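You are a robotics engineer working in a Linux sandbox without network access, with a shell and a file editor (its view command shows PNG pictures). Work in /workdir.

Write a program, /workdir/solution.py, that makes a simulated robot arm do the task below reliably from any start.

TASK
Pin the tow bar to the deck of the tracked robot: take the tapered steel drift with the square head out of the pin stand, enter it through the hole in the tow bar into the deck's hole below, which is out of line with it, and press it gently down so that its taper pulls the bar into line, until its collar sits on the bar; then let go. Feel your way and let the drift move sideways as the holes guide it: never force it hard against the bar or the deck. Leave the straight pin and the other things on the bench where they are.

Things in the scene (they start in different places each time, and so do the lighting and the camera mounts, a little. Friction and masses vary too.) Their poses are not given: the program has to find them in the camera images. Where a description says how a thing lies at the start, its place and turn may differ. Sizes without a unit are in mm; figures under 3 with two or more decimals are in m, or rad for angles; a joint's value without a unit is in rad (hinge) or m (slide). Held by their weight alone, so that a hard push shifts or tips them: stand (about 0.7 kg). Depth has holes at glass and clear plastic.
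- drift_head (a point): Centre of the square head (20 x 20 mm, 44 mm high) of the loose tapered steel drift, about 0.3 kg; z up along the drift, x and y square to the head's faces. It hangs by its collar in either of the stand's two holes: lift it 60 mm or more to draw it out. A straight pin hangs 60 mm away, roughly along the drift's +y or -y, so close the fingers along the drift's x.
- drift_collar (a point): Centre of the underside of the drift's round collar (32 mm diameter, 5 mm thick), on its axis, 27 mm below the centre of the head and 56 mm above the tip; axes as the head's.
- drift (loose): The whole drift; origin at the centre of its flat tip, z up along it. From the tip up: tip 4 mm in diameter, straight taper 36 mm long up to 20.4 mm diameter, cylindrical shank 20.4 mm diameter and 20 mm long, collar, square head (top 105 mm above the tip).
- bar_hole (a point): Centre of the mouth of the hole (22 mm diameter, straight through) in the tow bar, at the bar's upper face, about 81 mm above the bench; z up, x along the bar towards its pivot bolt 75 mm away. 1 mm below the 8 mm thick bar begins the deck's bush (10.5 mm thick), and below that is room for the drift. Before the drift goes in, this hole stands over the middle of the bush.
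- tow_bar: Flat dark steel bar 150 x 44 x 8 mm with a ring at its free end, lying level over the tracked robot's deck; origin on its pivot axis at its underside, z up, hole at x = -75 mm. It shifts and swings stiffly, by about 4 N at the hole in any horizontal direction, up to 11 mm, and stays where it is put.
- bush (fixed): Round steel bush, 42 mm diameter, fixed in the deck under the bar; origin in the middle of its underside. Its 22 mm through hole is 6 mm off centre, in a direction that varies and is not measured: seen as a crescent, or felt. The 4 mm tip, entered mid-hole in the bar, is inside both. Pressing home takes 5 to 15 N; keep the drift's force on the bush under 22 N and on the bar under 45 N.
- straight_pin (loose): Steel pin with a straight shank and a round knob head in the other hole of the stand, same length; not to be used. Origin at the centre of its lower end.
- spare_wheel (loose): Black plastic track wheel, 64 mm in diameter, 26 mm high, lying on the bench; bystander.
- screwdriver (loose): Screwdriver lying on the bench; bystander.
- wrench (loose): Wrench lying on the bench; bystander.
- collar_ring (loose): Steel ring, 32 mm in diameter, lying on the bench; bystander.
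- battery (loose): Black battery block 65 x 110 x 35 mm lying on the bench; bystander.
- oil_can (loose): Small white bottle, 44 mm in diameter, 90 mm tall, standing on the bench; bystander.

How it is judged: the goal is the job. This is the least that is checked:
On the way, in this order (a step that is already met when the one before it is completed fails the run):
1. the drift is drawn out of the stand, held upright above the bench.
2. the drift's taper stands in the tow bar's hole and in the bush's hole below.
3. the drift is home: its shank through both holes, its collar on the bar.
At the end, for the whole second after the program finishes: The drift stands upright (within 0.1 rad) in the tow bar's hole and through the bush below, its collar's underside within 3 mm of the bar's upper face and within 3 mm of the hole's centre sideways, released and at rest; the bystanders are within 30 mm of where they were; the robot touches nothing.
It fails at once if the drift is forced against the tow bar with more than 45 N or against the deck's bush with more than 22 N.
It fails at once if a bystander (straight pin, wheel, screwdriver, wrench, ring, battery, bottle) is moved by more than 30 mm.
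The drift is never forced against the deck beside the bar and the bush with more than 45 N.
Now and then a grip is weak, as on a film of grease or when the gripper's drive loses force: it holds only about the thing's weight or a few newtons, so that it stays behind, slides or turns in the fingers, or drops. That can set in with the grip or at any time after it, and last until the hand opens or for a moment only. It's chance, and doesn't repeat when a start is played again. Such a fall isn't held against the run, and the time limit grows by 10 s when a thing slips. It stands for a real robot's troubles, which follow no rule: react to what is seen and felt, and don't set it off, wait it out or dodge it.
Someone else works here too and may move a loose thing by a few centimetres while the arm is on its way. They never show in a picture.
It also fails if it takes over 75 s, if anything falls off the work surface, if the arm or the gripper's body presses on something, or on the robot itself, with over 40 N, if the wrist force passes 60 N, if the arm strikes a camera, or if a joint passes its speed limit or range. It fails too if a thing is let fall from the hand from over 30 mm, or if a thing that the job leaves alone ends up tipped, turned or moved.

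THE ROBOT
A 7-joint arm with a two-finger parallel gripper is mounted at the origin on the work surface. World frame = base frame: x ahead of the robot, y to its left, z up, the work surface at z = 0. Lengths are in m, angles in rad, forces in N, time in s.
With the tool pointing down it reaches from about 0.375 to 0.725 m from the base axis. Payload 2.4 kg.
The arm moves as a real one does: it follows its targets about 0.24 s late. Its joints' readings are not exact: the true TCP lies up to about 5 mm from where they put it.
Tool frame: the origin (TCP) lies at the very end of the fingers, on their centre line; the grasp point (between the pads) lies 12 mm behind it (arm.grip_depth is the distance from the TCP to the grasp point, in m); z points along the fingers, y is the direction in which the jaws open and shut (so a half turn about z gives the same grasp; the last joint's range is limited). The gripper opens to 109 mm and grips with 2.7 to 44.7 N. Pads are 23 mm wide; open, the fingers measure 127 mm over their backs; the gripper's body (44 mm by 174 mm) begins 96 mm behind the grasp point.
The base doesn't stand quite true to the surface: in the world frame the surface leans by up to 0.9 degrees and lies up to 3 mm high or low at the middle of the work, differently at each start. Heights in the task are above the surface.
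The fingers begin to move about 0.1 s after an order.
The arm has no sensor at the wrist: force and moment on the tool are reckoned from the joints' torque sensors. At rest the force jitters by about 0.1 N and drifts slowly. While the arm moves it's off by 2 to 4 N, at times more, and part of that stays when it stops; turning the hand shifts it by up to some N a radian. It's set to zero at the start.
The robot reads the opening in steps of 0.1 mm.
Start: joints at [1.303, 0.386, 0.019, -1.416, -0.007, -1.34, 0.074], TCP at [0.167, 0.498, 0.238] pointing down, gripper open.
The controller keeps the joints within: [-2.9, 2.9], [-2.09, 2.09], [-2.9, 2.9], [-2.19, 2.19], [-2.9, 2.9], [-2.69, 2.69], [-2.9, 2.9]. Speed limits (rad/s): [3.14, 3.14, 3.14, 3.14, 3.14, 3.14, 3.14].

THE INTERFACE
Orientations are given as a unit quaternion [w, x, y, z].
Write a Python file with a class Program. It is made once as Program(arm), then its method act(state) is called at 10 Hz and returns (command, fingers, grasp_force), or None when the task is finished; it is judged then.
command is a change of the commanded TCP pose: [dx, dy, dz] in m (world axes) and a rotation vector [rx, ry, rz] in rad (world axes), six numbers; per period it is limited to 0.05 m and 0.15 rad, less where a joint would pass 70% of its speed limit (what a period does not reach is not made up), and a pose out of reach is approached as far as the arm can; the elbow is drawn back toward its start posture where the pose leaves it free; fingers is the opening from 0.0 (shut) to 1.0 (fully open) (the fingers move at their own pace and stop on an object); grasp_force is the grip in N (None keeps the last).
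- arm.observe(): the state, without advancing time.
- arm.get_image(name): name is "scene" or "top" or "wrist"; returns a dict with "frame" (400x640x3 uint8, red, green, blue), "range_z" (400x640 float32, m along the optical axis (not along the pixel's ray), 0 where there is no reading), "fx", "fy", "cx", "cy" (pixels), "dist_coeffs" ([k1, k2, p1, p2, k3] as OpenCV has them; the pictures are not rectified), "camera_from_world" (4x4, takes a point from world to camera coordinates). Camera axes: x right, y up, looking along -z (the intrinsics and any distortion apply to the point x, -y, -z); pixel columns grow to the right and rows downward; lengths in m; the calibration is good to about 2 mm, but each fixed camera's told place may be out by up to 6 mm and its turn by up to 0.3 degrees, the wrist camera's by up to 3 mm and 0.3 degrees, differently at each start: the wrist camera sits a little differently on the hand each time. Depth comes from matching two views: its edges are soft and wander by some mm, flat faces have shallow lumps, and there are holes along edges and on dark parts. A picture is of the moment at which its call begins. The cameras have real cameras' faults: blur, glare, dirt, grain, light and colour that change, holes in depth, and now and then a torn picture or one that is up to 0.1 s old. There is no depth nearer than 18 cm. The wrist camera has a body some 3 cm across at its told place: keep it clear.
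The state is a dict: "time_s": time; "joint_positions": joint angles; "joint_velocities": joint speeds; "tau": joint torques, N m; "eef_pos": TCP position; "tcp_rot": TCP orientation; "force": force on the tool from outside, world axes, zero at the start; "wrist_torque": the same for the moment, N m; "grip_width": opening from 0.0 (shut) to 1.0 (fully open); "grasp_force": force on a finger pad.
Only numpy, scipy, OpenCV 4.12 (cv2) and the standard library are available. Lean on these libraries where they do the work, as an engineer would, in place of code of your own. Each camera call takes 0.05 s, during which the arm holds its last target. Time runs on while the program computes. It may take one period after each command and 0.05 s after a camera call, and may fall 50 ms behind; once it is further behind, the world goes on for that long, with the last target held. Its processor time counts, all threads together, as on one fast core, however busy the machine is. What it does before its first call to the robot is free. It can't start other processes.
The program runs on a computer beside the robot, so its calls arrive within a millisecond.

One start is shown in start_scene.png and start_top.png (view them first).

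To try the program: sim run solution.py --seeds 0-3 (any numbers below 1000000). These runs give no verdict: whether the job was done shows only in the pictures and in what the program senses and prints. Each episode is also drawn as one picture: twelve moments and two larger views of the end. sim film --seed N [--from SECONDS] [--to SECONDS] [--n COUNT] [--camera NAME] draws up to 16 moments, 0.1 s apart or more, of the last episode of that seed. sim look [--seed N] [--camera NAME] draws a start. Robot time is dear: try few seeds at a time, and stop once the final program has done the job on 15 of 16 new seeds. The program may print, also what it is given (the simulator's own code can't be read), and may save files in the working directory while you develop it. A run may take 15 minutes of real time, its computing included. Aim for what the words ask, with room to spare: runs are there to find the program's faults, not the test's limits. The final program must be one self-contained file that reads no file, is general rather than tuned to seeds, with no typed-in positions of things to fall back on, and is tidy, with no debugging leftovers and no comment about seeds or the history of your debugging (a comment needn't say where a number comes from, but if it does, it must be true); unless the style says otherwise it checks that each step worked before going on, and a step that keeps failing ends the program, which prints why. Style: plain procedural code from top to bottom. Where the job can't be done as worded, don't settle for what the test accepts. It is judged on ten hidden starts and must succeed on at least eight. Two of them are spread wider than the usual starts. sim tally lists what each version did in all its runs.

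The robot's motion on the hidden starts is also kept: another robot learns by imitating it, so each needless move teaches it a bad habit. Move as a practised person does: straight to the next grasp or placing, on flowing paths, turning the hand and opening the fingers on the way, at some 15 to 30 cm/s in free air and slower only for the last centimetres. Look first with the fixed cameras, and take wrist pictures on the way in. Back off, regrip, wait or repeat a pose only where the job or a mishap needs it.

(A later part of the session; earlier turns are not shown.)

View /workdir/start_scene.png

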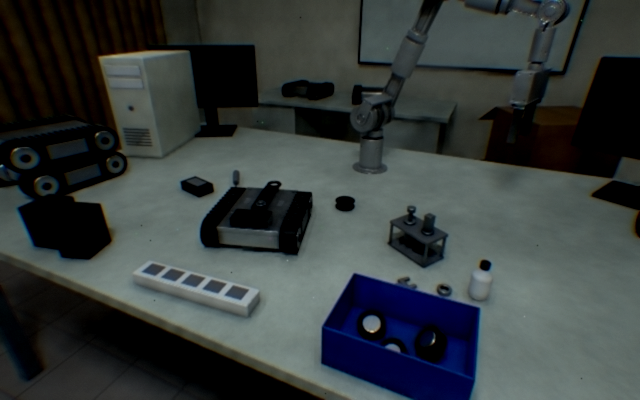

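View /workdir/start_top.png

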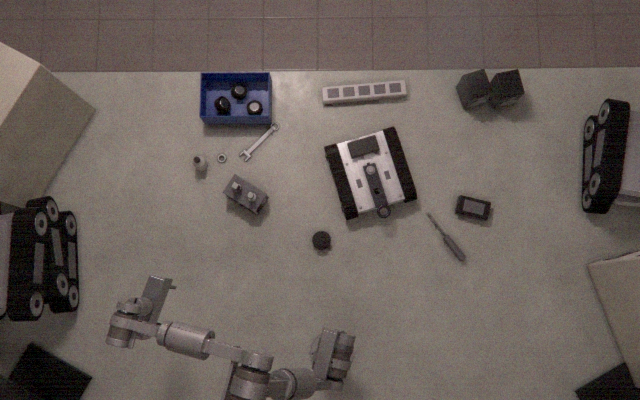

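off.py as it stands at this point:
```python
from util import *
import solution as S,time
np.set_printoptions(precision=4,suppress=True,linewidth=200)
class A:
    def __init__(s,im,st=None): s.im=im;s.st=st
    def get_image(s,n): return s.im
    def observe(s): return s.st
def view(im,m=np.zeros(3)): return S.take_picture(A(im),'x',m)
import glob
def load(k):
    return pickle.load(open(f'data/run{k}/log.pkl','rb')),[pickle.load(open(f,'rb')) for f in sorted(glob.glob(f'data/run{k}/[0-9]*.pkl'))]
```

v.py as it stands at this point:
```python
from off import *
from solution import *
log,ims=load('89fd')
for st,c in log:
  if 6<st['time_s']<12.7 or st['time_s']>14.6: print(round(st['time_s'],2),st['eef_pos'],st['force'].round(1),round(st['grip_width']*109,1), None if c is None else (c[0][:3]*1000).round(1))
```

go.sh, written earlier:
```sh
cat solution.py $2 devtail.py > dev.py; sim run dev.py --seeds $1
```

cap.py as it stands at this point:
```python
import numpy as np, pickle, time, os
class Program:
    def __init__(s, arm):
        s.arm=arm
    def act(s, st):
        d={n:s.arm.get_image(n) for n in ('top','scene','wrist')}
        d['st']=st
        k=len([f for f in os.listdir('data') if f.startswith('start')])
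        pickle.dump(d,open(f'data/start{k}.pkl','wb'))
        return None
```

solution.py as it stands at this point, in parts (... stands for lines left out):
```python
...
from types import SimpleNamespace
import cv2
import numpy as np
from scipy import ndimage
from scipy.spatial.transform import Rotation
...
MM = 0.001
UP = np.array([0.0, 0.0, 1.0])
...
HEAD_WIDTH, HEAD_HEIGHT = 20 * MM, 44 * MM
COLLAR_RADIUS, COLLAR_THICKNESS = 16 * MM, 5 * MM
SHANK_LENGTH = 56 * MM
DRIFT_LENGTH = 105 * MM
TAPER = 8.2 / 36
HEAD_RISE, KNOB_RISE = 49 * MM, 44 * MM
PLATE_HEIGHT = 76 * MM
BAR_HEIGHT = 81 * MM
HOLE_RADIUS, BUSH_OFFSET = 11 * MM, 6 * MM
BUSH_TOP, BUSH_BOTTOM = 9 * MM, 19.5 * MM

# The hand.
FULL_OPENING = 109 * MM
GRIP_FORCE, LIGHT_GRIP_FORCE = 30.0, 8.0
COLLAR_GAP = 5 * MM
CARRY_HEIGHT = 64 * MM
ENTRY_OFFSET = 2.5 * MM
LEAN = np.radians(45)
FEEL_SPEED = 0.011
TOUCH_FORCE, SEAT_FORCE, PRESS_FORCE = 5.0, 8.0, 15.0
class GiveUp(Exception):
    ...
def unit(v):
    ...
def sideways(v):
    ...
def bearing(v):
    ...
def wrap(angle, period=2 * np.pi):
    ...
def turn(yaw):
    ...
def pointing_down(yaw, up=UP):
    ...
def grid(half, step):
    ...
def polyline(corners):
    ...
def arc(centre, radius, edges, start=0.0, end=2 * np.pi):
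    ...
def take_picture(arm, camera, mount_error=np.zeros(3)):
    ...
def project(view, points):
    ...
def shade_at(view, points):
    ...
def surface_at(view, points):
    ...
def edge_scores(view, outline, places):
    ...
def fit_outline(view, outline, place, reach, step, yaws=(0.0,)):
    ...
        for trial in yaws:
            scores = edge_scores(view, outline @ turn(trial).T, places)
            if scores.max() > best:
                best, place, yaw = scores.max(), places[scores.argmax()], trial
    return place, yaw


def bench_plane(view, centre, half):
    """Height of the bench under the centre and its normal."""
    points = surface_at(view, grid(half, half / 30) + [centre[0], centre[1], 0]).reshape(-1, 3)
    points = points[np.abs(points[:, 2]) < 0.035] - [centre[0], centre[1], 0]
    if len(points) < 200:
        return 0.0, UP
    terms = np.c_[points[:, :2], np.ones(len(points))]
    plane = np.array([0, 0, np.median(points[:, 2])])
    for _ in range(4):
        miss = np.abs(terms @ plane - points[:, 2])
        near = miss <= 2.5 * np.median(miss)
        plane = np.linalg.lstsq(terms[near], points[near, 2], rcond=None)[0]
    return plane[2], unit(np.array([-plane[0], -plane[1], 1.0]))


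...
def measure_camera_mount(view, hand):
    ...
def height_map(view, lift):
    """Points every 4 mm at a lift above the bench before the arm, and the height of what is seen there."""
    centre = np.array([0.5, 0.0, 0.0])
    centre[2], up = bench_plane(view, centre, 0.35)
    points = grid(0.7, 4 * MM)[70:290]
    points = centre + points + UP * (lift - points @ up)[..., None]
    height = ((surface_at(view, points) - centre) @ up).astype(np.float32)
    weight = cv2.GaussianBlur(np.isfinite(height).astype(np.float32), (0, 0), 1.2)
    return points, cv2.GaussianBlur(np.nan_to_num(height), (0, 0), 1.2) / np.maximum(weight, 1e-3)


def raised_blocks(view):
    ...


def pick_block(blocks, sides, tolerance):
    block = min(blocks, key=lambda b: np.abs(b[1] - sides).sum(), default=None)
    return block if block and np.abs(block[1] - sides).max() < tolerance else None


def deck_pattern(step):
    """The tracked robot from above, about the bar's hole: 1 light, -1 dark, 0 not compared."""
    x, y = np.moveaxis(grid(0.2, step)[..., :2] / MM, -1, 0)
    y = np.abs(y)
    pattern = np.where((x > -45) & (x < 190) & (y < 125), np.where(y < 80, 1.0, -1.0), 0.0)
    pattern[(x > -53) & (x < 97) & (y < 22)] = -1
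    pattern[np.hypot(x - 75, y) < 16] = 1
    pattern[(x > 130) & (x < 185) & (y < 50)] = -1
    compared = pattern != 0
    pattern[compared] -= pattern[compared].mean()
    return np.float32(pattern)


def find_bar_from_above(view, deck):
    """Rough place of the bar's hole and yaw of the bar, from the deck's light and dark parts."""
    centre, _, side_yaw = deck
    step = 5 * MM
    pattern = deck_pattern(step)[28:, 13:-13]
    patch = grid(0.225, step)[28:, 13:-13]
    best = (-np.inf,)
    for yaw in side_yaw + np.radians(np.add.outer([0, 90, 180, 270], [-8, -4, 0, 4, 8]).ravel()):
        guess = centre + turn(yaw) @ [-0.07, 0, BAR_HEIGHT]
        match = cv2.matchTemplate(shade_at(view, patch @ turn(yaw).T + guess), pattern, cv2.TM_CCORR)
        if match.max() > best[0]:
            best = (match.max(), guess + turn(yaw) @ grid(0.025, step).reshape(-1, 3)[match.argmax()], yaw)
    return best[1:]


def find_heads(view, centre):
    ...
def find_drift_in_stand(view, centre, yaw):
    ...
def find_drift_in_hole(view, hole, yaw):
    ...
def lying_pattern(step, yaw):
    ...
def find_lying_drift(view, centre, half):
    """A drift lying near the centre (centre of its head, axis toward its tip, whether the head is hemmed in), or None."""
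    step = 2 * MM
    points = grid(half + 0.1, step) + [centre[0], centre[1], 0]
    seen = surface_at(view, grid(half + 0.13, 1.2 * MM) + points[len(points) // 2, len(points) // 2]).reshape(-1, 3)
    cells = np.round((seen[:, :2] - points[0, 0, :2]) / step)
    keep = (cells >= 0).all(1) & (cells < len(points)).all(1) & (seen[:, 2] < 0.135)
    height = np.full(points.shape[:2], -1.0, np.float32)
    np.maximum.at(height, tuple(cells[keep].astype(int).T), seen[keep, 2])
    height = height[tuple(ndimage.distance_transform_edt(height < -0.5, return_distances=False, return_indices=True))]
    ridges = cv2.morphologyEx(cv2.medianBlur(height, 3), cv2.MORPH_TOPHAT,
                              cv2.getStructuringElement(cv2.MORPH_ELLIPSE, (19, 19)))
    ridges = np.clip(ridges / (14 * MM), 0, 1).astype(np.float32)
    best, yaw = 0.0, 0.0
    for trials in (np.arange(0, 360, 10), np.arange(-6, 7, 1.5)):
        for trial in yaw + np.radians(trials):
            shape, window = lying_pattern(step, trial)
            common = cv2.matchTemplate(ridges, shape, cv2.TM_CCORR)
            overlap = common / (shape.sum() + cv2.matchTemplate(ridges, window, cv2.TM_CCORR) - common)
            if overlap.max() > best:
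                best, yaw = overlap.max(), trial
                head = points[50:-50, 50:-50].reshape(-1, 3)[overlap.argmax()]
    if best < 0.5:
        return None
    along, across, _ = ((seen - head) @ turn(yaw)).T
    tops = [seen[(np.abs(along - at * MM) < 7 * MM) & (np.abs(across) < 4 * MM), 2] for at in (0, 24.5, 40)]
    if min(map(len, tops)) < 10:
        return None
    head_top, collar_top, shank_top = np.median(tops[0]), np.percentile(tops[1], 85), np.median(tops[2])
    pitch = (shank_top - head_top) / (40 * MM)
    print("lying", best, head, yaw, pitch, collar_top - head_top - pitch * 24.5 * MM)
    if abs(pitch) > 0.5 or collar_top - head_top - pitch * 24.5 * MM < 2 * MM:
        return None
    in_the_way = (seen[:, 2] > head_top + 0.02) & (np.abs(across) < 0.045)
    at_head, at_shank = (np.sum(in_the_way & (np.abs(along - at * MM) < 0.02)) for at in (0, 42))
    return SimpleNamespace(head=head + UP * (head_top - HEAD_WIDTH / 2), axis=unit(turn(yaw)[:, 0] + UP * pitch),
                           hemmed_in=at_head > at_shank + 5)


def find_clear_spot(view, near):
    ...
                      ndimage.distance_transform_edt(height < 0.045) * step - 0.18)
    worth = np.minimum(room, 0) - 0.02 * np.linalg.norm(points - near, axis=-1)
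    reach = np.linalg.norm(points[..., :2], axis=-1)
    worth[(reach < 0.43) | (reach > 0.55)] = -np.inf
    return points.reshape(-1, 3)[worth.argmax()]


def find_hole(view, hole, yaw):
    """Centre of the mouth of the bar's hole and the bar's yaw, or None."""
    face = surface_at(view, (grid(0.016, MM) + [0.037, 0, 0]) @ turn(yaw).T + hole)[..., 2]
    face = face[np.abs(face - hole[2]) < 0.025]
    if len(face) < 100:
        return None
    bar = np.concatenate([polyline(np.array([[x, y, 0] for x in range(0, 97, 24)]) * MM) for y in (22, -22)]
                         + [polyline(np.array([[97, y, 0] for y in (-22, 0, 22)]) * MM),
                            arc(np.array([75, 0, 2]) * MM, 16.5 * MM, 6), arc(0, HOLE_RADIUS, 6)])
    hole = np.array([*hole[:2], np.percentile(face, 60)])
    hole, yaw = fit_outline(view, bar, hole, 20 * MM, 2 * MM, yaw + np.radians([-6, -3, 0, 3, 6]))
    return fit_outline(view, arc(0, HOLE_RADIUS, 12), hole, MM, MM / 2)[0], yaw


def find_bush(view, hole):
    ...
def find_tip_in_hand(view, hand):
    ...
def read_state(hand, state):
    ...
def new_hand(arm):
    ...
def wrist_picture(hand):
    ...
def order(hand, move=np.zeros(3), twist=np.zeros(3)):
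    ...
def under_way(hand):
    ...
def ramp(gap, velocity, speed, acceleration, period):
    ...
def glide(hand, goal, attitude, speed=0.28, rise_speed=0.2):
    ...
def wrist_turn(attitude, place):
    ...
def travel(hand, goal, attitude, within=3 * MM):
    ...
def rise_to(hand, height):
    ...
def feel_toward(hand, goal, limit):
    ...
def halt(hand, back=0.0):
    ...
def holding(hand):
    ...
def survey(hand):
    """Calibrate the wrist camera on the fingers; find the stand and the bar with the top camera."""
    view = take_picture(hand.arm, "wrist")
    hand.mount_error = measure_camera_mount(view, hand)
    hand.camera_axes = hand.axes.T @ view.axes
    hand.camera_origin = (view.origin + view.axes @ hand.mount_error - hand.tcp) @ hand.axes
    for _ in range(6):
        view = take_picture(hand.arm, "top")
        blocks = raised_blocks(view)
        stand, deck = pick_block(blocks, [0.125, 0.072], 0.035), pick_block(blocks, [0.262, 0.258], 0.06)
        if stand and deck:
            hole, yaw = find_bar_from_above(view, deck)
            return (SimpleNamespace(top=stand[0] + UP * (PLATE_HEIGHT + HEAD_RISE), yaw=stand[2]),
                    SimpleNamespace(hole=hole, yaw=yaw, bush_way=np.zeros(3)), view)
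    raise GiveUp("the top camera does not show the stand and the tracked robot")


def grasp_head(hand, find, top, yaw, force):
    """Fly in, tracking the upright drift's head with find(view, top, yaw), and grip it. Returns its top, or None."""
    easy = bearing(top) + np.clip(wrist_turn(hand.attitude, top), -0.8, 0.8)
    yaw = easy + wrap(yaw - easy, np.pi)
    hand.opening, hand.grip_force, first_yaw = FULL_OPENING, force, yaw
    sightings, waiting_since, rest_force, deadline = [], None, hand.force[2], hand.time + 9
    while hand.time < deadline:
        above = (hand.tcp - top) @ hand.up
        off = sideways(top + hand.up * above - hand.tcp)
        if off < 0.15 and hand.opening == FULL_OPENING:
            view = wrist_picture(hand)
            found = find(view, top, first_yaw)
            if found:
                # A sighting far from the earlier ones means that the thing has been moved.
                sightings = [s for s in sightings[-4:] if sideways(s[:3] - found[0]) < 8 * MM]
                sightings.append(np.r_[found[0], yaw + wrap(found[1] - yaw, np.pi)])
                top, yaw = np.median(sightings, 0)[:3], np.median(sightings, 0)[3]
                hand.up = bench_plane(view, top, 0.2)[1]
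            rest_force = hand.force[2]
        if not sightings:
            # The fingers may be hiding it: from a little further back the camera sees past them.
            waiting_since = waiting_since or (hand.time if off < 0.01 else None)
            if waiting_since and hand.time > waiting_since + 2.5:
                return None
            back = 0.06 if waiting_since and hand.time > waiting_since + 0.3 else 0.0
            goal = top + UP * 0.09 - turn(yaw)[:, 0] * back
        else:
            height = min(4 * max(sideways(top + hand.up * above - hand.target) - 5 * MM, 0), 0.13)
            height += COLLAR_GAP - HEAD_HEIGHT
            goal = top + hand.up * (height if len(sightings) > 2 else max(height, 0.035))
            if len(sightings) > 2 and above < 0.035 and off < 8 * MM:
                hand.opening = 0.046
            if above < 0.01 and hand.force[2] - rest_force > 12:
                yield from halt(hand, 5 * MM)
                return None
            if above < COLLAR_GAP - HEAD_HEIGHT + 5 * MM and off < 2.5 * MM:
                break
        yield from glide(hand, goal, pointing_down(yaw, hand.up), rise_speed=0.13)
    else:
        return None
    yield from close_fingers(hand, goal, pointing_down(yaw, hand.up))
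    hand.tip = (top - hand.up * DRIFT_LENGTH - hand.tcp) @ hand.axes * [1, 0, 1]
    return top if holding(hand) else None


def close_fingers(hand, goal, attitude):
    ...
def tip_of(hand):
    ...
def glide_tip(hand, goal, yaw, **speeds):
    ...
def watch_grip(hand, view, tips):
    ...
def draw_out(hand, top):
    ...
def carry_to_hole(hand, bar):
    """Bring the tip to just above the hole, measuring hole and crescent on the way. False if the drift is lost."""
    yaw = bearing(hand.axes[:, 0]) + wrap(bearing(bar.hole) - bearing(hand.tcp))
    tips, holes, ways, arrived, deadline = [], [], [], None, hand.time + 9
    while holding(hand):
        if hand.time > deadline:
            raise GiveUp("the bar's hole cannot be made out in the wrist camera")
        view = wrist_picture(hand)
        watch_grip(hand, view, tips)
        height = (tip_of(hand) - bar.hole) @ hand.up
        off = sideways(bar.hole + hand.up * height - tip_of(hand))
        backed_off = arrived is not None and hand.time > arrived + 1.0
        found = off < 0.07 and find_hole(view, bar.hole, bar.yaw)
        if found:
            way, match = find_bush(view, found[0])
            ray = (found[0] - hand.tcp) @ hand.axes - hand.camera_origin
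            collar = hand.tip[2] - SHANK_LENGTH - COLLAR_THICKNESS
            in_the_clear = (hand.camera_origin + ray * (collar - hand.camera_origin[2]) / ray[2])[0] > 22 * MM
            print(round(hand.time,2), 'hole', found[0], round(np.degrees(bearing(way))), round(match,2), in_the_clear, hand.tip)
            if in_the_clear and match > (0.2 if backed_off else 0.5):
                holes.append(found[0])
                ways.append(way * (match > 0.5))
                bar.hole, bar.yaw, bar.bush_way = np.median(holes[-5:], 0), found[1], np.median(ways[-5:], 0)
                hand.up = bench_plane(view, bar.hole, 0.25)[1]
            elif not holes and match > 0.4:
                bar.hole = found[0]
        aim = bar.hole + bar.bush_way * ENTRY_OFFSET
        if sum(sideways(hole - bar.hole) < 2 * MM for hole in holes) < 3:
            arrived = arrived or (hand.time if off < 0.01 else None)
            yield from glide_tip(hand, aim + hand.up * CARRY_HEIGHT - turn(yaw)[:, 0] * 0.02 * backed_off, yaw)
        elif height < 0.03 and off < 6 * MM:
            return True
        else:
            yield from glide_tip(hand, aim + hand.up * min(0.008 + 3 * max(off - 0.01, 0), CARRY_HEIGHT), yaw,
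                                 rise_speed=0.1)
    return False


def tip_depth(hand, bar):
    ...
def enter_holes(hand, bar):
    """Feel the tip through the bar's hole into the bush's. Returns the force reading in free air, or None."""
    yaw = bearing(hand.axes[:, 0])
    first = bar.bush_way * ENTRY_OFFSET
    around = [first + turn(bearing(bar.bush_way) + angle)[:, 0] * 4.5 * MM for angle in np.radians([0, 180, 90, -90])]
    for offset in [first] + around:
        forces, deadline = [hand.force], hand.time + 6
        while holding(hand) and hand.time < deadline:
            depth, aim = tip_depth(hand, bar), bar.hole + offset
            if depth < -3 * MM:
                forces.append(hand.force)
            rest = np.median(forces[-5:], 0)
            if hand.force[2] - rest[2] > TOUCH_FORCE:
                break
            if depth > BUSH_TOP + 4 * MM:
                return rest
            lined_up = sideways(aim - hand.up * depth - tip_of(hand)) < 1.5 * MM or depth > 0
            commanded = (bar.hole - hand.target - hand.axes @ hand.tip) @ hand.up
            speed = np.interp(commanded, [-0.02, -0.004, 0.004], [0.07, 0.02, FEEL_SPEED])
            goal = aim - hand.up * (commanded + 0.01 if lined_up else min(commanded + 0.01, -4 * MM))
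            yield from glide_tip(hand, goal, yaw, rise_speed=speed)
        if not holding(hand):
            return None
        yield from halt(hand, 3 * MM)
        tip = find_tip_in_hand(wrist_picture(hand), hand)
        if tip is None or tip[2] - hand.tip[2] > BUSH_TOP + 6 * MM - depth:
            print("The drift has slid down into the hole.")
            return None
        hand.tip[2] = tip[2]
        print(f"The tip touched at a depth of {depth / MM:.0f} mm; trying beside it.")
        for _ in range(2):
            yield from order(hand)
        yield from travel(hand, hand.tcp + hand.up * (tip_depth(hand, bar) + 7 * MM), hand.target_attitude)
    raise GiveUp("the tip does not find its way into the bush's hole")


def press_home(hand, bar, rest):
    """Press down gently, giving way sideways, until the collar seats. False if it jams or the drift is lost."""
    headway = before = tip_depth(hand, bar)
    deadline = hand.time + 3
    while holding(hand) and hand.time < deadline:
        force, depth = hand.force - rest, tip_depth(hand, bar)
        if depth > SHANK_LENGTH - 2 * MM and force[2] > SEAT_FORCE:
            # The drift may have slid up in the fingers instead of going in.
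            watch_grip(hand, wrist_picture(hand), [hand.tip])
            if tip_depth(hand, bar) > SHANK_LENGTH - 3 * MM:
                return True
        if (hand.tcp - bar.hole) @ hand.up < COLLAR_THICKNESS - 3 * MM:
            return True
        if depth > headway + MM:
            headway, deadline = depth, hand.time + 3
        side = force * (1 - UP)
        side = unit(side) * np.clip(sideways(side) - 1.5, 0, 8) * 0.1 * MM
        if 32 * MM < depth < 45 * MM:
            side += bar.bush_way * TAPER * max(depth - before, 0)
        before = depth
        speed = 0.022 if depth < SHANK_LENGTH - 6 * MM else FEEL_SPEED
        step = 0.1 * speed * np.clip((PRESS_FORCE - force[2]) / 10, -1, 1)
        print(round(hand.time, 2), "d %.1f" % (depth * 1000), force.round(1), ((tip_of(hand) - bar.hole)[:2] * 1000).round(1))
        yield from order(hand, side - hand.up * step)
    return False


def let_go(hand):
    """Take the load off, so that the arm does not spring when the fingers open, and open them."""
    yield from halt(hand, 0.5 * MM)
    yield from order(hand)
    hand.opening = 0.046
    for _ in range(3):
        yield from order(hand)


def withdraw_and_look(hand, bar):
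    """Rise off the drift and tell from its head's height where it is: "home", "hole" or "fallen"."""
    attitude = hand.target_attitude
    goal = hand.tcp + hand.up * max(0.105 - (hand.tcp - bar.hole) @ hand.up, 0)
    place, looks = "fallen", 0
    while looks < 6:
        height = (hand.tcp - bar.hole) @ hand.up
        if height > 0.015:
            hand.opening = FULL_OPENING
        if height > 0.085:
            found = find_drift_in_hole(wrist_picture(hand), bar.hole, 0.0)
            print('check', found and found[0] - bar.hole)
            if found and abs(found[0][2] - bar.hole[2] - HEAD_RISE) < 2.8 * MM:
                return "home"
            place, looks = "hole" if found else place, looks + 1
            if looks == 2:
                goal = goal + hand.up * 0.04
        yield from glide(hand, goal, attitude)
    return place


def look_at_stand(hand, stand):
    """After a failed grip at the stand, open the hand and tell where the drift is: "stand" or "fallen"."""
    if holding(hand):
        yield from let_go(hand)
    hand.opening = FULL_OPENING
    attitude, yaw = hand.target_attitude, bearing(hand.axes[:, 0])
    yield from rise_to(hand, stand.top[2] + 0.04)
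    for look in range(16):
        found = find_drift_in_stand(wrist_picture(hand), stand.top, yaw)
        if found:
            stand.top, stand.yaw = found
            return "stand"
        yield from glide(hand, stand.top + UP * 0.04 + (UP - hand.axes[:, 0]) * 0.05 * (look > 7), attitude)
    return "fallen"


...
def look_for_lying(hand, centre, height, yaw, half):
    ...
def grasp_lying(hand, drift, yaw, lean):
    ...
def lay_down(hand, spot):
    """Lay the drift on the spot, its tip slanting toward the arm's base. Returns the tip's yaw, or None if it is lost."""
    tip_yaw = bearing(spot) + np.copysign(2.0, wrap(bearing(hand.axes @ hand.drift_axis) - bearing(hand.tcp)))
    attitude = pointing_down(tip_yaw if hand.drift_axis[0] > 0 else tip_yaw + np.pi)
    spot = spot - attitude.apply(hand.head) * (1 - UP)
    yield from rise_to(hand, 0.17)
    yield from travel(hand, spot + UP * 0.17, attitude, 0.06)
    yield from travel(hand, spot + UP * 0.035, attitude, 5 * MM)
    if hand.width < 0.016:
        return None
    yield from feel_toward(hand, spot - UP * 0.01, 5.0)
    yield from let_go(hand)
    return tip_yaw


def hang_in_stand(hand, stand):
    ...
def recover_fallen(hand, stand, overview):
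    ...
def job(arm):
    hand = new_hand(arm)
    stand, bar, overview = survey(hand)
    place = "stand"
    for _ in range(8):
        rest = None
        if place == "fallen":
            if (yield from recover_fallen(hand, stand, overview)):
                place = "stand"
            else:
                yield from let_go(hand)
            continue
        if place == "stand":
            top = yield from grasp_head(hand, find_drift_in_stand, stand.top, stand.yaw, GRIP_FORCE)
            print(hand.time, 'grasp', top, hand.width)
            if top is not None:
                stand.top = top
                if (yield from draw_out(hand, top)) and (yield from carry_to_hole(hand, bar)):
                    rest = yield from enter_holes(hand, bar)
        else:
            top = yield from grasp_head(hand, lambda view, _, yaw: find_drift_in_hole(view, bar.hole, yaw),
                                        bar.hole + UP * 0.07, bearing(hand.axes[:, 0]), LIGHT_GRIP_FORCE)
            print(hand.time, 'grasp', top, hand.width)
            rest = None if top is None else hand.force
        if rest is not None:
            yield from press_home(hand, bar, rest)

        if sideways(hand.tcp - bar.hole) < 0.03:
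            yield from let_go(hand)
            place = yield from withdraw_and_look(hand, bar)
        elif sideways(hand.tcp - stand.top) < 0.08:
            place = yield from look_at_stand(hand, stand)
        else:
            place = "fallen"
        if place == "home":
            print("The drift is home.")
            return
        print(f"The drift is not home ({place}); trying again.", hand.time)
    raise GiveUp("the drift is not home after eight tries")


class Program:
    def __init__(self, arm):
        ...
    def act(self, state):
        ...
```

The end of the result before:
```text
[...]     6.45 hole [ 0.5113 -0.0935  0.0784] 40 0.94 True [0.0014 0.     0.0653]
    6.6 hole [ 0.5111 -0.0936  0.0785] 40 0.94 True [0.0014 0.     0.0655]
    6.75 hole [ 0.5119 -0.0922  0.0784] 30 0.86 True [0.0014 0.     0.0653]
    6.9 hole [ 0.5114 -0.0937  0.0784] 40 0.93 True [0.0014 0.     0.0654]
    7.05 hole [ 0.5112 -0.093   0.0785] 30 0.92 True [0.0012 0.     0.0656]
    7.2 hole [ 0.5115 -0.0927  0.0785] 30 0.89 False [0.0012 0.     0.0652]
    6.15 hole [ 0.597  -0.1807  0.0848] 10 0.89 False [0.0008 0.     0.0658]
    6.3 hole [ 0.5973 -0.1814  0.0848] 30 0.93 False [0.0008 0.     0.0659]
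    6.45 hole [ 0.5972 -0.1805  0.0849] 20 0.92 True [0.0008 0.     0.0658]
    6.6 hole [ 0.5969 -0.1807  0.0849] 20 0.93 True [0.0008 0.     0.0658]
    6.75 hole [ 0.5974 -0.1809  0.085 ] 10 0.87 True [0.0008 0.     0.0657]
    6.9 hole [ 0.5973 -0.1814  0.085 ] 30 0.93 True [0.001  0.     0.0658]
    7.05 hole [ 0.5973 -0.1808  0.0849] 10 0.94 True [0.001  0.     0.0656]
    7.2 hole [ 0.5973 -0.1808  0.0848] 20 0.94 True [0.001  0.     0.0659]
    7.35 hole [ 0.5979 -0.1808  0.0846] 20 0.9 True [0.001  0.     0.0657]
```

```bash
cd /workdir; python3 - <<'E'
s=open('solution.py').read()
def rep(a,b):
    global s
    assert s.count(a)==1,(a,s.count(a));s=s.replace(a,b)
def between(a,b,new):
    global s
    i=s.index(a);j=s.index(b,i);s=s[:i]+new+s[j:]
between("    weight = cv2.GaussianBlur(np.isfinite","def deck_pattern",'''    return points, cv2.GaussianBlur(filled(height, np.isnan(height)), (0, 0), 1.2)


def find_block(points, mask, sides, tolerance):
    """The patch of the mask within reach that has these sides: its centre on the bench and its long side's yaw."""
    best, block = tolerance, None
    for contour in cv2.findContours(mask, cv2.RETR_EXTERNAL, cv2.CHAIN_APPROX_NONE)[0]:
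        rim = points[contour[:, 0, 1], contour[:, 0, 0]]
        middle, size, degrees = cv2.minAreaRect(np.float32(rim[:, :2]))
        miss = np.abs(np.sort(size)[::-1] - sides).max()
        if 0.3 < sideways(middle) < 0.85 and miss < best:
            best = miss
            block = np.array([*middle, rim[:, 2].mean() - BAR_HEIGHT]), np.radians(degrees + 90 * (size[0] < size[1]))
    return block


def find_stand_and_deck(view):
    """The stand and the tracked robot in the top camera's depth, told apart by their size."""
    points, height = height_map(view, BAR_HEIGHT)
    raised = ndimage.binary_fill_holes((height > 0.045) & (height < 0.16)).astype(np.uint8)
    wide = cv2.morphologyEx(raised, cv2.MORPH_OPEN, disc(25))
    narrow = cv2.morphologyEx(raised & (1 - cv2.dilate(wide, disc(5))), cv2.MORPH_OPEN, disc(11))
    return find_block(points, narrow, STAND_SIDES, 0.045), find_block(points, wide, DECK_SIDES, 0.06)


''')
rep("centre, _, side_yaw = deck","centre, side_yaw = deck")
rep("""        blocks = raised_blocks(view)
        stand, deck = pick_block(blocks, [0.125, 0.072], 0.035), pick_block(blocks, [0.262, 0.258], 0.06)
""","""        stand, deck = find_stand_and_deck(view)
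""")
rep("yaw=stand[2]","yaw=stand[1]")
rep("BAR_HEIGHT = 81 * MM\n","BAR_HEIGHT = 81 * MM\nSTAND_SIDES, DECK_SIDES = (0.125, 0.072), (0.262, 0.258)\n")
rep("def bench_plane",'''def filled(image, gaps):
    """The image with its gaps taken from the nearest readings."""
    return image[tuple(ndimage.distance_transform_edt(gaps, return_distances=False, return_indices=True))]


def disc(size):
    return cv2.getStructuringElement(cv2.MORPH_ELLIPSE, (size, size))


def bench_plane''')
between("    height = height[tuple(ndimage","    ridges = np.clip",'''    ridges = cv2.morphologyEx(cv2.medianBlur(filled(height, height < -0.5), 3), cv2.MORPH_TOPHAT, disc(19))
''')
between("def find_hole(view","    bar = np.concatenate",'''def bar_level(view, hole, yaw):
    """Height of the bar's face between its hole and its bolt, or None."""
    face = surface_at(view, (grid(0.014, MM) + [0.039, 0, 0]) @ turn(yaw).T + hole)[..., 2]
    face = face[np.abs(face - hole[2]) < 0.025]
    return np.percentile(face, 60) if len(face) > 80 else None


def find_hole(view, hole, yaw):
    """Centre of the mouth of the bar's hole and the bar's yaw, or None."""
    level = bar_level(view, hole, yaw)
    if level is None:
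        return None
''')
rep("""    hole = np.array([*hole[:2], np.percentile(face, 60)])
    hole, yaw = fit_outline(view, bar, hole, 20 * MM, 2 * MM, yaw + np.radians([-6, -3, 0, 3, 6]))""","""    hole, yaw = fit_outline(view, bar, np.r_[hole[:2], level], 20 * MM, 2 * MM, yaw + np.radians([-6, -3, 0, 3, 6]))""")
between("            found = find_drift_in_hole(wrist_picture(hand), bar.hole, 0.0)","                return \"home\"",'''            view = wrist_picture(hand)
            found = find_drift_in_hole(view, bar.hole, 0.0)
            print('check', found and found[0] - bar.hole, (bar_level(view, bar.hole, bar.yaw) or 0) - bar.hole[2])
            if found and found[0][2] - (bar_level(view, bar.hole, bar.yaw) or bar.hole[2]) < HEAD_RISE + 1.5 * MM:
''')
rep("if in_the_clear and match > (0.2 if backed_off else 0.5):","if match > 0.8 or (in_the_clear and match > (0.2 if backed_off else 0.5)):")
rep("forces, deadline = [hand.force], hand.time + 6","forces, lined_up, deadline = [hand.force], False, hand.time + 6")
rep("lined_up = sideways(aim - hand.up * depth - tip_of(hand)) < 1.5 * MM or depth > 0","lined_up = lined_up or sideways(aim - hand.up * depth - tip_of(hand)) < 1.5 * MM")
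rep("""            # The drift may have slid up in the fingers instead of going in.
""","""            yield from halt(hand, 3 * MM)
            # The drift may have slid up in the fingers instead of going in.
""")
between("def let_go","def withdraw_and_look",'''def let_go(hand, rest=None):
    """Take the load off, so that the arm does not spring when the fingers open, and open them."""
    if rest is None:
        yield from halt(hand, 2 * MM)
    for _ in range(5):
        if rest is not None and hand.force[2] - rest[2] > SEAT_FORCE:
            yield from order(hand, hand.up * MM)
    hand.opening = PASSING_OPENING
    for _ in range(2):
        yield from order(hand)


''')
rep("""            yield from let_go(hand)
            place = yield from withdraw""","""            yield from let_go(hand, rest)
            place = yield from withdraw""")
rep("                hand.opening = 0.046\n","                hand.opening = PASSING_OPENING\n")
rep("FULL_OPENING = 109 * MM\n","FULL_OPENING, PASSING_OPENING = 109 * MM, 46 * MM\n")
rep("    place = \"stand\"\n    for _ in","    print('survey', stand.top, bar.hole, hand.time)\n    place = \"stand\"\n    for _ in")
open('solution.py','w').write(s)
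E
cat > v.py <<'E'
from off import *
from solution import *
ims=[pickle.load(open(f'data/start{k}.pkl','rb'))['top'] for k in range(8)]+[pickle.load(open(f,'rb'))[2] for f in glob.glob('data/run*/001.pkl')]
for im in ims:
    t=time.process_time();v=view(im);s,d=find_stand_and_deck(v);h=find_bar_from_above(v,d);print(s[0],round(s[1],2),d[0],h[0],round(wrap(h[1]),2),round(time.process_time()-t,3))
E
OMP_NUM_THREADS=1 python3 v.py
cat > inj_weak.py <<'E'

_c=carry_to_hole
def carry_to_hole(hand,bar):
    hand.grip_force=2.7
    return (yield from _c(hand,bar))
E
cat > inj_half.py <<'E'

_p=press_home;_n=[]
def press_home(hand,bar,rest):
    if _n: return (yield from _p(hand,bar,rest))
    _n.append(1)
    while tip_depth(hand,bar)<.028: yield from order(hand,-hand.up*.0015)
    print('INJECT stop half way');return False
E
bash go.sh 17,19 inj_weak.py > out.txt; cat out.txt | awk '!/ d [0-9]/ || NR%3==0'; bash go.sh 18,20 inj_half.py > out2.txt; grep -v " hole \[" out2.txt| awk '!/ d [0-9]/ || NR%2==0'
```

```text
[0.4338 0.3357 0.0005] 0.92 [ 0.5745 -0.1481 -0.0059] [ 0.5116 -0.1312  0.0751] -0.34 0.182
[0.546  0.328  0.0063] 1.57 [ 0.672  -0.026   0.0035] [ 0.6022 -0.0211  0.0845] -0.07 0.136
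[0.4347 0.2076 0.0036] 1.85 [ 0.6283 -0.1268  0.0008] [ 0.5647 -0.1136  0.0818] -0.2 0.091
[ 0.4604  0.2288 -0.001 ] 1.11 [ 0.6633 -0.1758  0.0037] [ 0.5939 -0.1661  0.0847] -0.14 0.089
[0.461  0.239  0.0113] 1.89 [ 0.5947 -0.1868  0.0079] [ 0.5183 -0.2111  0.0889] 0.24 0.086
[0.5299 0.1896 0.0034] 1.37 [ 0.646  -0.1747  0.0002] [ 0.5833 -0.2075  0.0812] 0.34 0.087
[ 0.4205  0.275  -0.0009] 1.42 [ 0.5508 -0.0847 -0.0038] [ 0.477  -0.0716  0.0772] -0.18 0.092
[0.434  0.338  0.0043] 1.89 [ 0.5542 -0.1413  0.0041] [ 0.4834 -0.1663  0.0851] 0.34 0.092
[0.4751 0.213  0.0013] 0.85 [ 0.6066 -0.0832  0.0018] [ 0.5382 -0.0991  0.0828] 0.16 0.093
[0.549  0.285  0.0028] 1.89 [ 0.576  -0.09   -0.0022] [ 0.5062 -0.0851  0.0788] -0.07 0.093
[0.4751 0.213  0.0013] 0.85 [ 0.6066 -0.0832  0.0018] [ 0.5382 -0.0991  0.0828] 0.16 0.093
[0.4328 0.2082 0.0027] 1.77 [ 0.6324 -0.1284  0.    ] [ 0.5642 -0.1127  0.081 ] -0.23 0.093
[ 0.3859  0.3614 -0.0153] 1.72 [ 0.6622 -0.0125 -0.0109] [ 0.5954 -0.0334  0.0701] 0.3 0.093
[0.4328 0.3402 0.0024] 1.79 [ 0.5521 -0.1397  0.0043] [ 0.486  -0.1627  0.0853] 0.34 0.092
[0.438  0.33   0.0098] 2.36 [ 0.6136 -0.0338  0.0122] [ 0.5348 -0.0481  0.0932] 0.12 0.091
[0.4646 0.2382 0.0106] 1.89 [ 0.5928 -0.1842  0.0066] [ 0.5228 -0.2115  0.0876] 0.31 0.094
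[0.4396 0.3348 0.0004] 0.93 [ 0.5811 -0.1516 -0.0059] [ 0.5088 -0.1308  0.0751] -0.35 0.092
[ 0.5507  0.1788 -0.0043] 1.22 [ 0.6717 -0.183  -0.0044] [ 0.6016 -0.181   0.0766] -0.1 0.093
[ 0.3726  0.3742 -0.0066] 1.89 [ 0.6681 -0.0983 -0.0109] [ 0.6013 -0.0774  0.0701] -0.3 0.094
[0.4344 0.2132 0.0034] 1.25 [ 0.6373 -0.0285  0.0033] [ 0.5685 -0.0416  0.0843] 0.19 0.092
[0.5687 0.2452 0.0024] 1.82 [ 0.6649 -0.1744  0.0071] [ 0.5954 -0.1843  0.0881] 0.07 0.092
[ 0.4032  0.1969 -0.01  ] 1.95 [ 0.6058 -0.0675 -0.0089] [ 0.5407 -0.0414  0.0721] -0.31 0.093
[ 0.4032  0.1969 -0.01  ] 1.95 [ 0.6058 -0.0675 -0.0089] [ 0.5407 -0.0414  0.0721] -0.31 0.089
[0.5319 0.189  0.0028] 1.34 [ 0.6485 -0.1804  0.    ] [ 0.5822 -0.2027  0.081 ] 0.32 0.089
[0.5687 0.2452 0.0024] 1.82 [ 0.6649 -0.1744  0.0071] [ 0.5954 -0.1843  0.0881] 0.07 0.091
[0.548  0.33   0.0054] 1.57 [ 0.6693 -0.0257  0.003 ] [ 0.6045 -0.021   0.084 ] -0.07 0.092
[ 0.5298  0.2172 -0.0001] 2.16 [ 0.6667 -0.1334 -0.0057] [ 0.599  -0.1518  0.0753] 0.19 0.09
[0.4344 0.2132 0.0034] 1.25 [ 0.6373 -0.0285  0.0033] [ 0.5685 -0.0416  0.0843] 0.19 0.091
[0.6314 0.1883 0.0037] 1.87 [ 0.5948 -0.2116  0.0031] [ 0.5249 -0.2077  0.0841] -0.06 0.092
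[ 0.42   0.272 -0.001] 1.57 [ 0.5489 -0.0833 -0.004 ] [ 0.4749 -0.0712  0.077 ] -0.16 0.091
[ 0.4633  0.2306 -0.0001] 1.16 [ 0.665  -0.1742  0.0031] [ 0.5957 -0.1644  0.0841] -0.14 0.091
[ 0.5298  0.2172 -0.0001] 2.16 [ 0.6667 -0.1334 -0.0057] [ 0.599  -0.1518  0.0753] 0.19 0.09
[ 0.5292  0.2182 -0.0016] 2.16 [ 0.6655 -0.1325 -0.0066] [ 0.5968 -0.1468  0.0744] 0.13 0.089
seed 17: ran (13.8 s)
  peaks (forces smoothed over 0.04 s; joint_speed as a share of its limit): {'wrist_N': 4.82, 'joint_speed': 0.44}
  printed:
    survey [0.549  0.285  0.1278] [ 0.5062 -0.0851  0.0788] 0.0
    3.85 grasp [0.5704 0.2428 0.1238] 0.019862222222222222
    5.85 hole [ 0.5117 -0.0904  0.0782] -70 0.42 False [0.0014 0.     0.0655]
    6.0 hole [ 0.5132 -0.0974  0.0783] -80 0.31 False [0.0014 0.     0.0655]
    6.15 hole [ 0.5124 -0.094   0.0784] 50 0.94 False [0.0016 0.     0.0654]
    6.3 hole [ 0.5113 -0.0936  0.0784] 40 0.94 True [0.0014 0.     0.0656]
    6.45 hole [ 0.5119 -0.0922  0.0784] 30 0.88 True [0.0016 0.     0.0654]
    6.6 hole [ 0.5117 -0.0922  0.0784] 30 0.9 True [0.0016 0.     0.0655]
    6.75 hole [ 0.5114 -0.0936  0.0784] 40 0.92 True [0.0016 0.     0.0654]
    6.9 hole [ 0.5115 -0.0931  0.0785] 30 0.91 True [0.0016 0.     0.0656]
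    7.05 hole [ 0.5115 -0.0936  0.0784] 40 0.92 False [0.0016 0.     0.0657]
    8.7 d 13.6 [-1.1  0.3  2.2] [2.  1.5]
    9.0 d 18.0 [-0.   0.4  0.6] [2.  1.6]
    9.3 d 24.4 [-0.9  1.2  2.4] [2.  1.7]
    9.6 d 30.9 [-1.2  0.5  1.2] [1.8 1.7]
    9.9 d 36.7 [-1.8 -1.4  5.3] [2.9 1.6]
    10.2 d 43.9 [-0.8  0.1  5. ] [4.2 2.7]
    10.5 d 50.7 [ 0.7 -1.4  3.4] [4.4 3.3]
    10.8 d 56.0 [ 0.4 -0.9  2.7] [4.4 3.4]
    check [0.0035 0.0032 0.0475] 8.146727331607984e-05
    The drift is home.
    saved run 697f t 12.45
seed 19: ran (13.25 s, 0.05 s of it while the program computed)
  peaks (forces smoothed over 0.04 s; joint_speed as a share of its limit): {'wrist_N': 10.27, 'joint_speed': 0.24}
  printed:
    survey [0.4743 0.2078 0.1159] [ 0.5654 -0.0173  0.0713] 0.0
    3.6 grasp [0.4843 0.2298 0.12  ] 0.019862222222222222
    5.45 hole [ 0.5556 -0.0253  0.0769] -50 0.85 False [0.0012 0.     0.0642]
    5.6 hole [ 0.5541 -0.0235  0.0769] -40 0.92 False [0.0012 0.     0.0643]
    5.75 hole [ 0.5554 -0.0274  0.0771] 40 0.8 True [0.0012 0.     0.0645]
    5.9 hole [ 0.5552 -0.027   0.077 ] 20 0.81 True [0.0012 0.     0.0643]
    6.05 hole [ 0.5547 -0.0265  0.0771] 10 0.83 True [0.001  0.     0.0646]
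    6.2 hole [ 0.5551 -0.0269  0.077 ] 20 0.87 True [0.001  0.     0.0641]
    6.35 hole [ 0.5546 -0.0266  0.0772] 10 0.9 True [0.0012 0.     0.0643]
    6.5 hole [ 0.5542 -0.0265  0.0771] 10 0.91 False [0.001  0.     0.0644]
    8.35 d 15.9 [-1.4 -0.4 -1.3] [2.5 0.7]
    8.65 d 21.9 [-0.3  0.7 -0.8] [2.5 0.8]
    8.95 d 28.5 [-0.2  1.6 -1.4] [2.3 0.9]
    9.25 d 34.7 [-2.3 -0.1  2. ] [2.3 0.9]
    9.55 d 41.4 [-0.6 -0.1  1.8] [3.9 0.7]
    9.85 d 48.4 [0.7 0.1 2.3] [4.8 0.7]
    10.15 d 54.5 [ 1.8 -0.4  0.6] [4.8 0.8]
    10.45 d 57.6 [-2.9 -1.   6.6] [4.6 0.8]
    check [0.0042 0.0012 0.0476] 0.0001557165489464024
    The drift is home.
    saved run 2c0e t 11.9
seed 17 drawn, picture: /workdir/pics/film_43_17.png
seed 19 drawn, picture: /workdir/pics/film_43_19.png
2 run
seed 18: ran (20.34 s, 0.09 s of it while the program computed)
  peaks (forces smoothed over 0.04 s; joint_speed as a share of its limit): {'wrist_N': 15.65, 'joint_speed': 0.19}
  printed:
    survey [0.5507 0.1788 0.1207] [ 0.6016 -0.181   0.0766] 0.0
    3.85 grasp [0.5514 0.2008 0.1258] 0.019862222222222222
    INJECT stop half way
    check [-0.0152 -0.0072  0.059 ] -0.00021107858603811036
    check [-0.0147 -0.0066  0.059 ] -0.00014491638537528218
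    check [-0.0149 -0.0069  0.0591] -7.361721703509627e-05
    check [-0.0146 -0.0067  0.0595] -6.795255616960649e-05
    check [-0.015  -0.0069  0.0594] 0.00011132903048090281
    check [-0.0156 -0.0069  0.0595] 0.00017153626057962723
    The drift is not home (hole); trying again. 11.7
    13.4 grasp [ 0.5819 -0.1881  0.144 ] 0.020467777777777776
    13.5 d 45.7 [ 0.8 -0.4 -0.1] [-13.8  -9.1]
    13.7 d 46.1 [-0.9 -0.6  4.4] [-13.8  -9.2]
    13.9 d 48.9 [-0.4 -0.4  8.3] [-13.9 -10. ]
    14.1 d 51.2 [-0.3 -0.6 13.3] [-12.9  -9.9]
    14.3 d 52.6 [-0.4 -0.8 15.2] [-13.1 -10.3]
    14.5 d 53.2 [-0.3 -1.  15.1] [-13.2 -10.3]
    14.7 d 53.2 [-0.6 -1.2 15.4] [-13.1 -10.4]
    14.9 d 53.2 [-0.6 -1.6 15.3] [-13.1 -10.4]
    15.1 d 53.2 [-0.8 -1.4 15.5] [-13.1 -10.4]
    15.3 d 53.2 [-0.9 -1.5 15.4] [-13.1 -10.4]
    15.5 d 53.2 [-1.  -1.6 15.4] [-13.1 -10.4]
    15.7 d 53.2 [-0.9 -1.3 15.9] [-13.1 -10.4]
    15.9 d 53.3 [-1.1 -1.1 15.7] [-13.1 -10.4]
    16.1 d 53.3 [-0.9 -1.3 15.8] [-13.1 -10.4]
    16.3 d 53.3 [-0.6 -1.2 16. ] [-13.1 -10.4]
    16.5 d 53.3 [-0.6 -1.3 16.1] [-13.1 -10.4]
    16.7 d 53.3 [-0.3 -1.5 15.9] [-13.2 -10.4]
    16.9 d 53.3 [-0.1 -1.6 15.9] [-13.2 -10.4]
    17.1 d 53.3 [ 0.2 -1.6 16.2] [-13.2 -10.4]
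    17.3 d 53.3 [ 0.4 -1.7 16.1] [-13.2 -10.4]
    check [0.0045 0.0026 0.046 ] -0.0004631497334361828
    The drift is home.
    saved run ea72 t 18.9
seed 20: ran (25.25 s)
  peaks (forces smoothed over 0.04 s; joint_speed as a share of its limit): {'wrist_N': 24.26, 'joint_speed': 0.22}
  printed:
    survey [0.6162 0.2071 0.1312] [ 0.51   -0.23    0.0935] 0.0
    4.0 grasp [0.6084 0.1891 0.1203] 0.019862222222222222
    INJECT stop half way
    check [0.0212 0.0052 0.0624] 2.302570539601534e-05
    check [0.021  0.0053 0.0624] 6.671746891119545e-05
    check [0.021  0.0054 0.0625] -4.088200208506032e-05
    check [0.0204 0.0054 0.0625] 6.289284327411215e-05
    check [0.0203 0.0055 0.0625] 7.2820891293221e-05
    check [0.0201 0.0055 0.0624] -2.105256570961167e-06
    The drift is not home (hole); trying again. 12.05
    13.75 grasp [ 0.5299 -0.217   0.1445] 0.02034666666666667
    13.75 d 42.4 [0. 0. 0.] [17.9  8.9]
    13.95 d 42.8 [-2.1  4.   4.9] [18.4  8.7]
    14.15 d 44.7 [-2.2  5.2  9.9] [19.1  8.8]
    14.35 d 46.4 [-3.2  7.1 17.9] [19.4  8.9]
    14.55 d 47.3 [-3.4  7.3 21.6] [19.3  9.1]
    14.75 d 47.7 [-2.   5.7 17.3] [18.7  9. ]
    14.95 d 47.4 [-0.7  4.  11. ] [18.5  9. ]
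    15.15 d 47.2 [ 0.7  2.7 10.8] [18.4  9. ]
    15.35 d 47.5 [-0.4  3.3 15.9] [18.5  9.1]
    15.55 d 47.7 [-1.5  3.4 17.9] [18.6  9.2]
    15.75 d 47.6 [-0.9  2.7 15.8] [18.5  9.2]
    15.95 d 47.5 [-0.3  2.1 13.6] [18.5  9.2]
    16.15 d 47.5 [ 0.1  1.7 13.4] [18.5  9.2]
    16.35 d 47.6 [ 0.2  1.9 15. ] [18.5  9.2]
    16.55 d 47.7 [-0.2  1.8 16.2] [18.5  9.2]
    16.75 d 47.6 [-0.3  1.7 15.2] [18.5  9.2]
    16.95 d 47.6 [-0.2  1.3 14.2] [18.5  9.2]
    17.15 d 47.6 [-0.3  1.4 14.4] [18.5  9.2]
    17.35 d 47.6 [-0.1  1.  14.9] [18.5  9.2]
    17.55 d 47.7 [-0.4  1.3 15.4] [18.5  9.2]
    check [0.0106 0.0072 0.0585] 0.0001360245810558408
    check [0.011  0.0074 0.0585] 0.000257899451354196
    check [0.0105 0.007  0.0586] 0.0001687217394845536
    check [0.0103 0.0072 0.0585] 0.00024381917171593936
    check [0.0098 0.0072 0.0587] 0.00016467120069808827
    check [0.0101 0.0073 0.0586] 0.00025385119127697975
    The drift is not home (hole); trying again. 19.95
    21.65 grasp [ 0.5194 -0.2151  0.1405] 0.02071
    21.75 d 46.5 [-0.1  0.   0.2] [9.8 6.9]
    21.95 d 47.9 [-0.3 -0.6  4.1] [9.6 6.8]
    22.15 d 51.1 [-1.3  0.3 10.3] [8.9 5.9]
    22.35 d 55.5 [-1.4 -0.   5.5] [7.4 5.6]
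    check [-0.0038  0.0007  0.0472] 2.04985847836181e-05
    The drift is home.
    saved run 67a2 t 23.9
seed 18 drawn, picture: /workdir/pics/film_45_18.png
seed 20 drawn, picture: /workdir/pics/film_45_20.png
2 run
```

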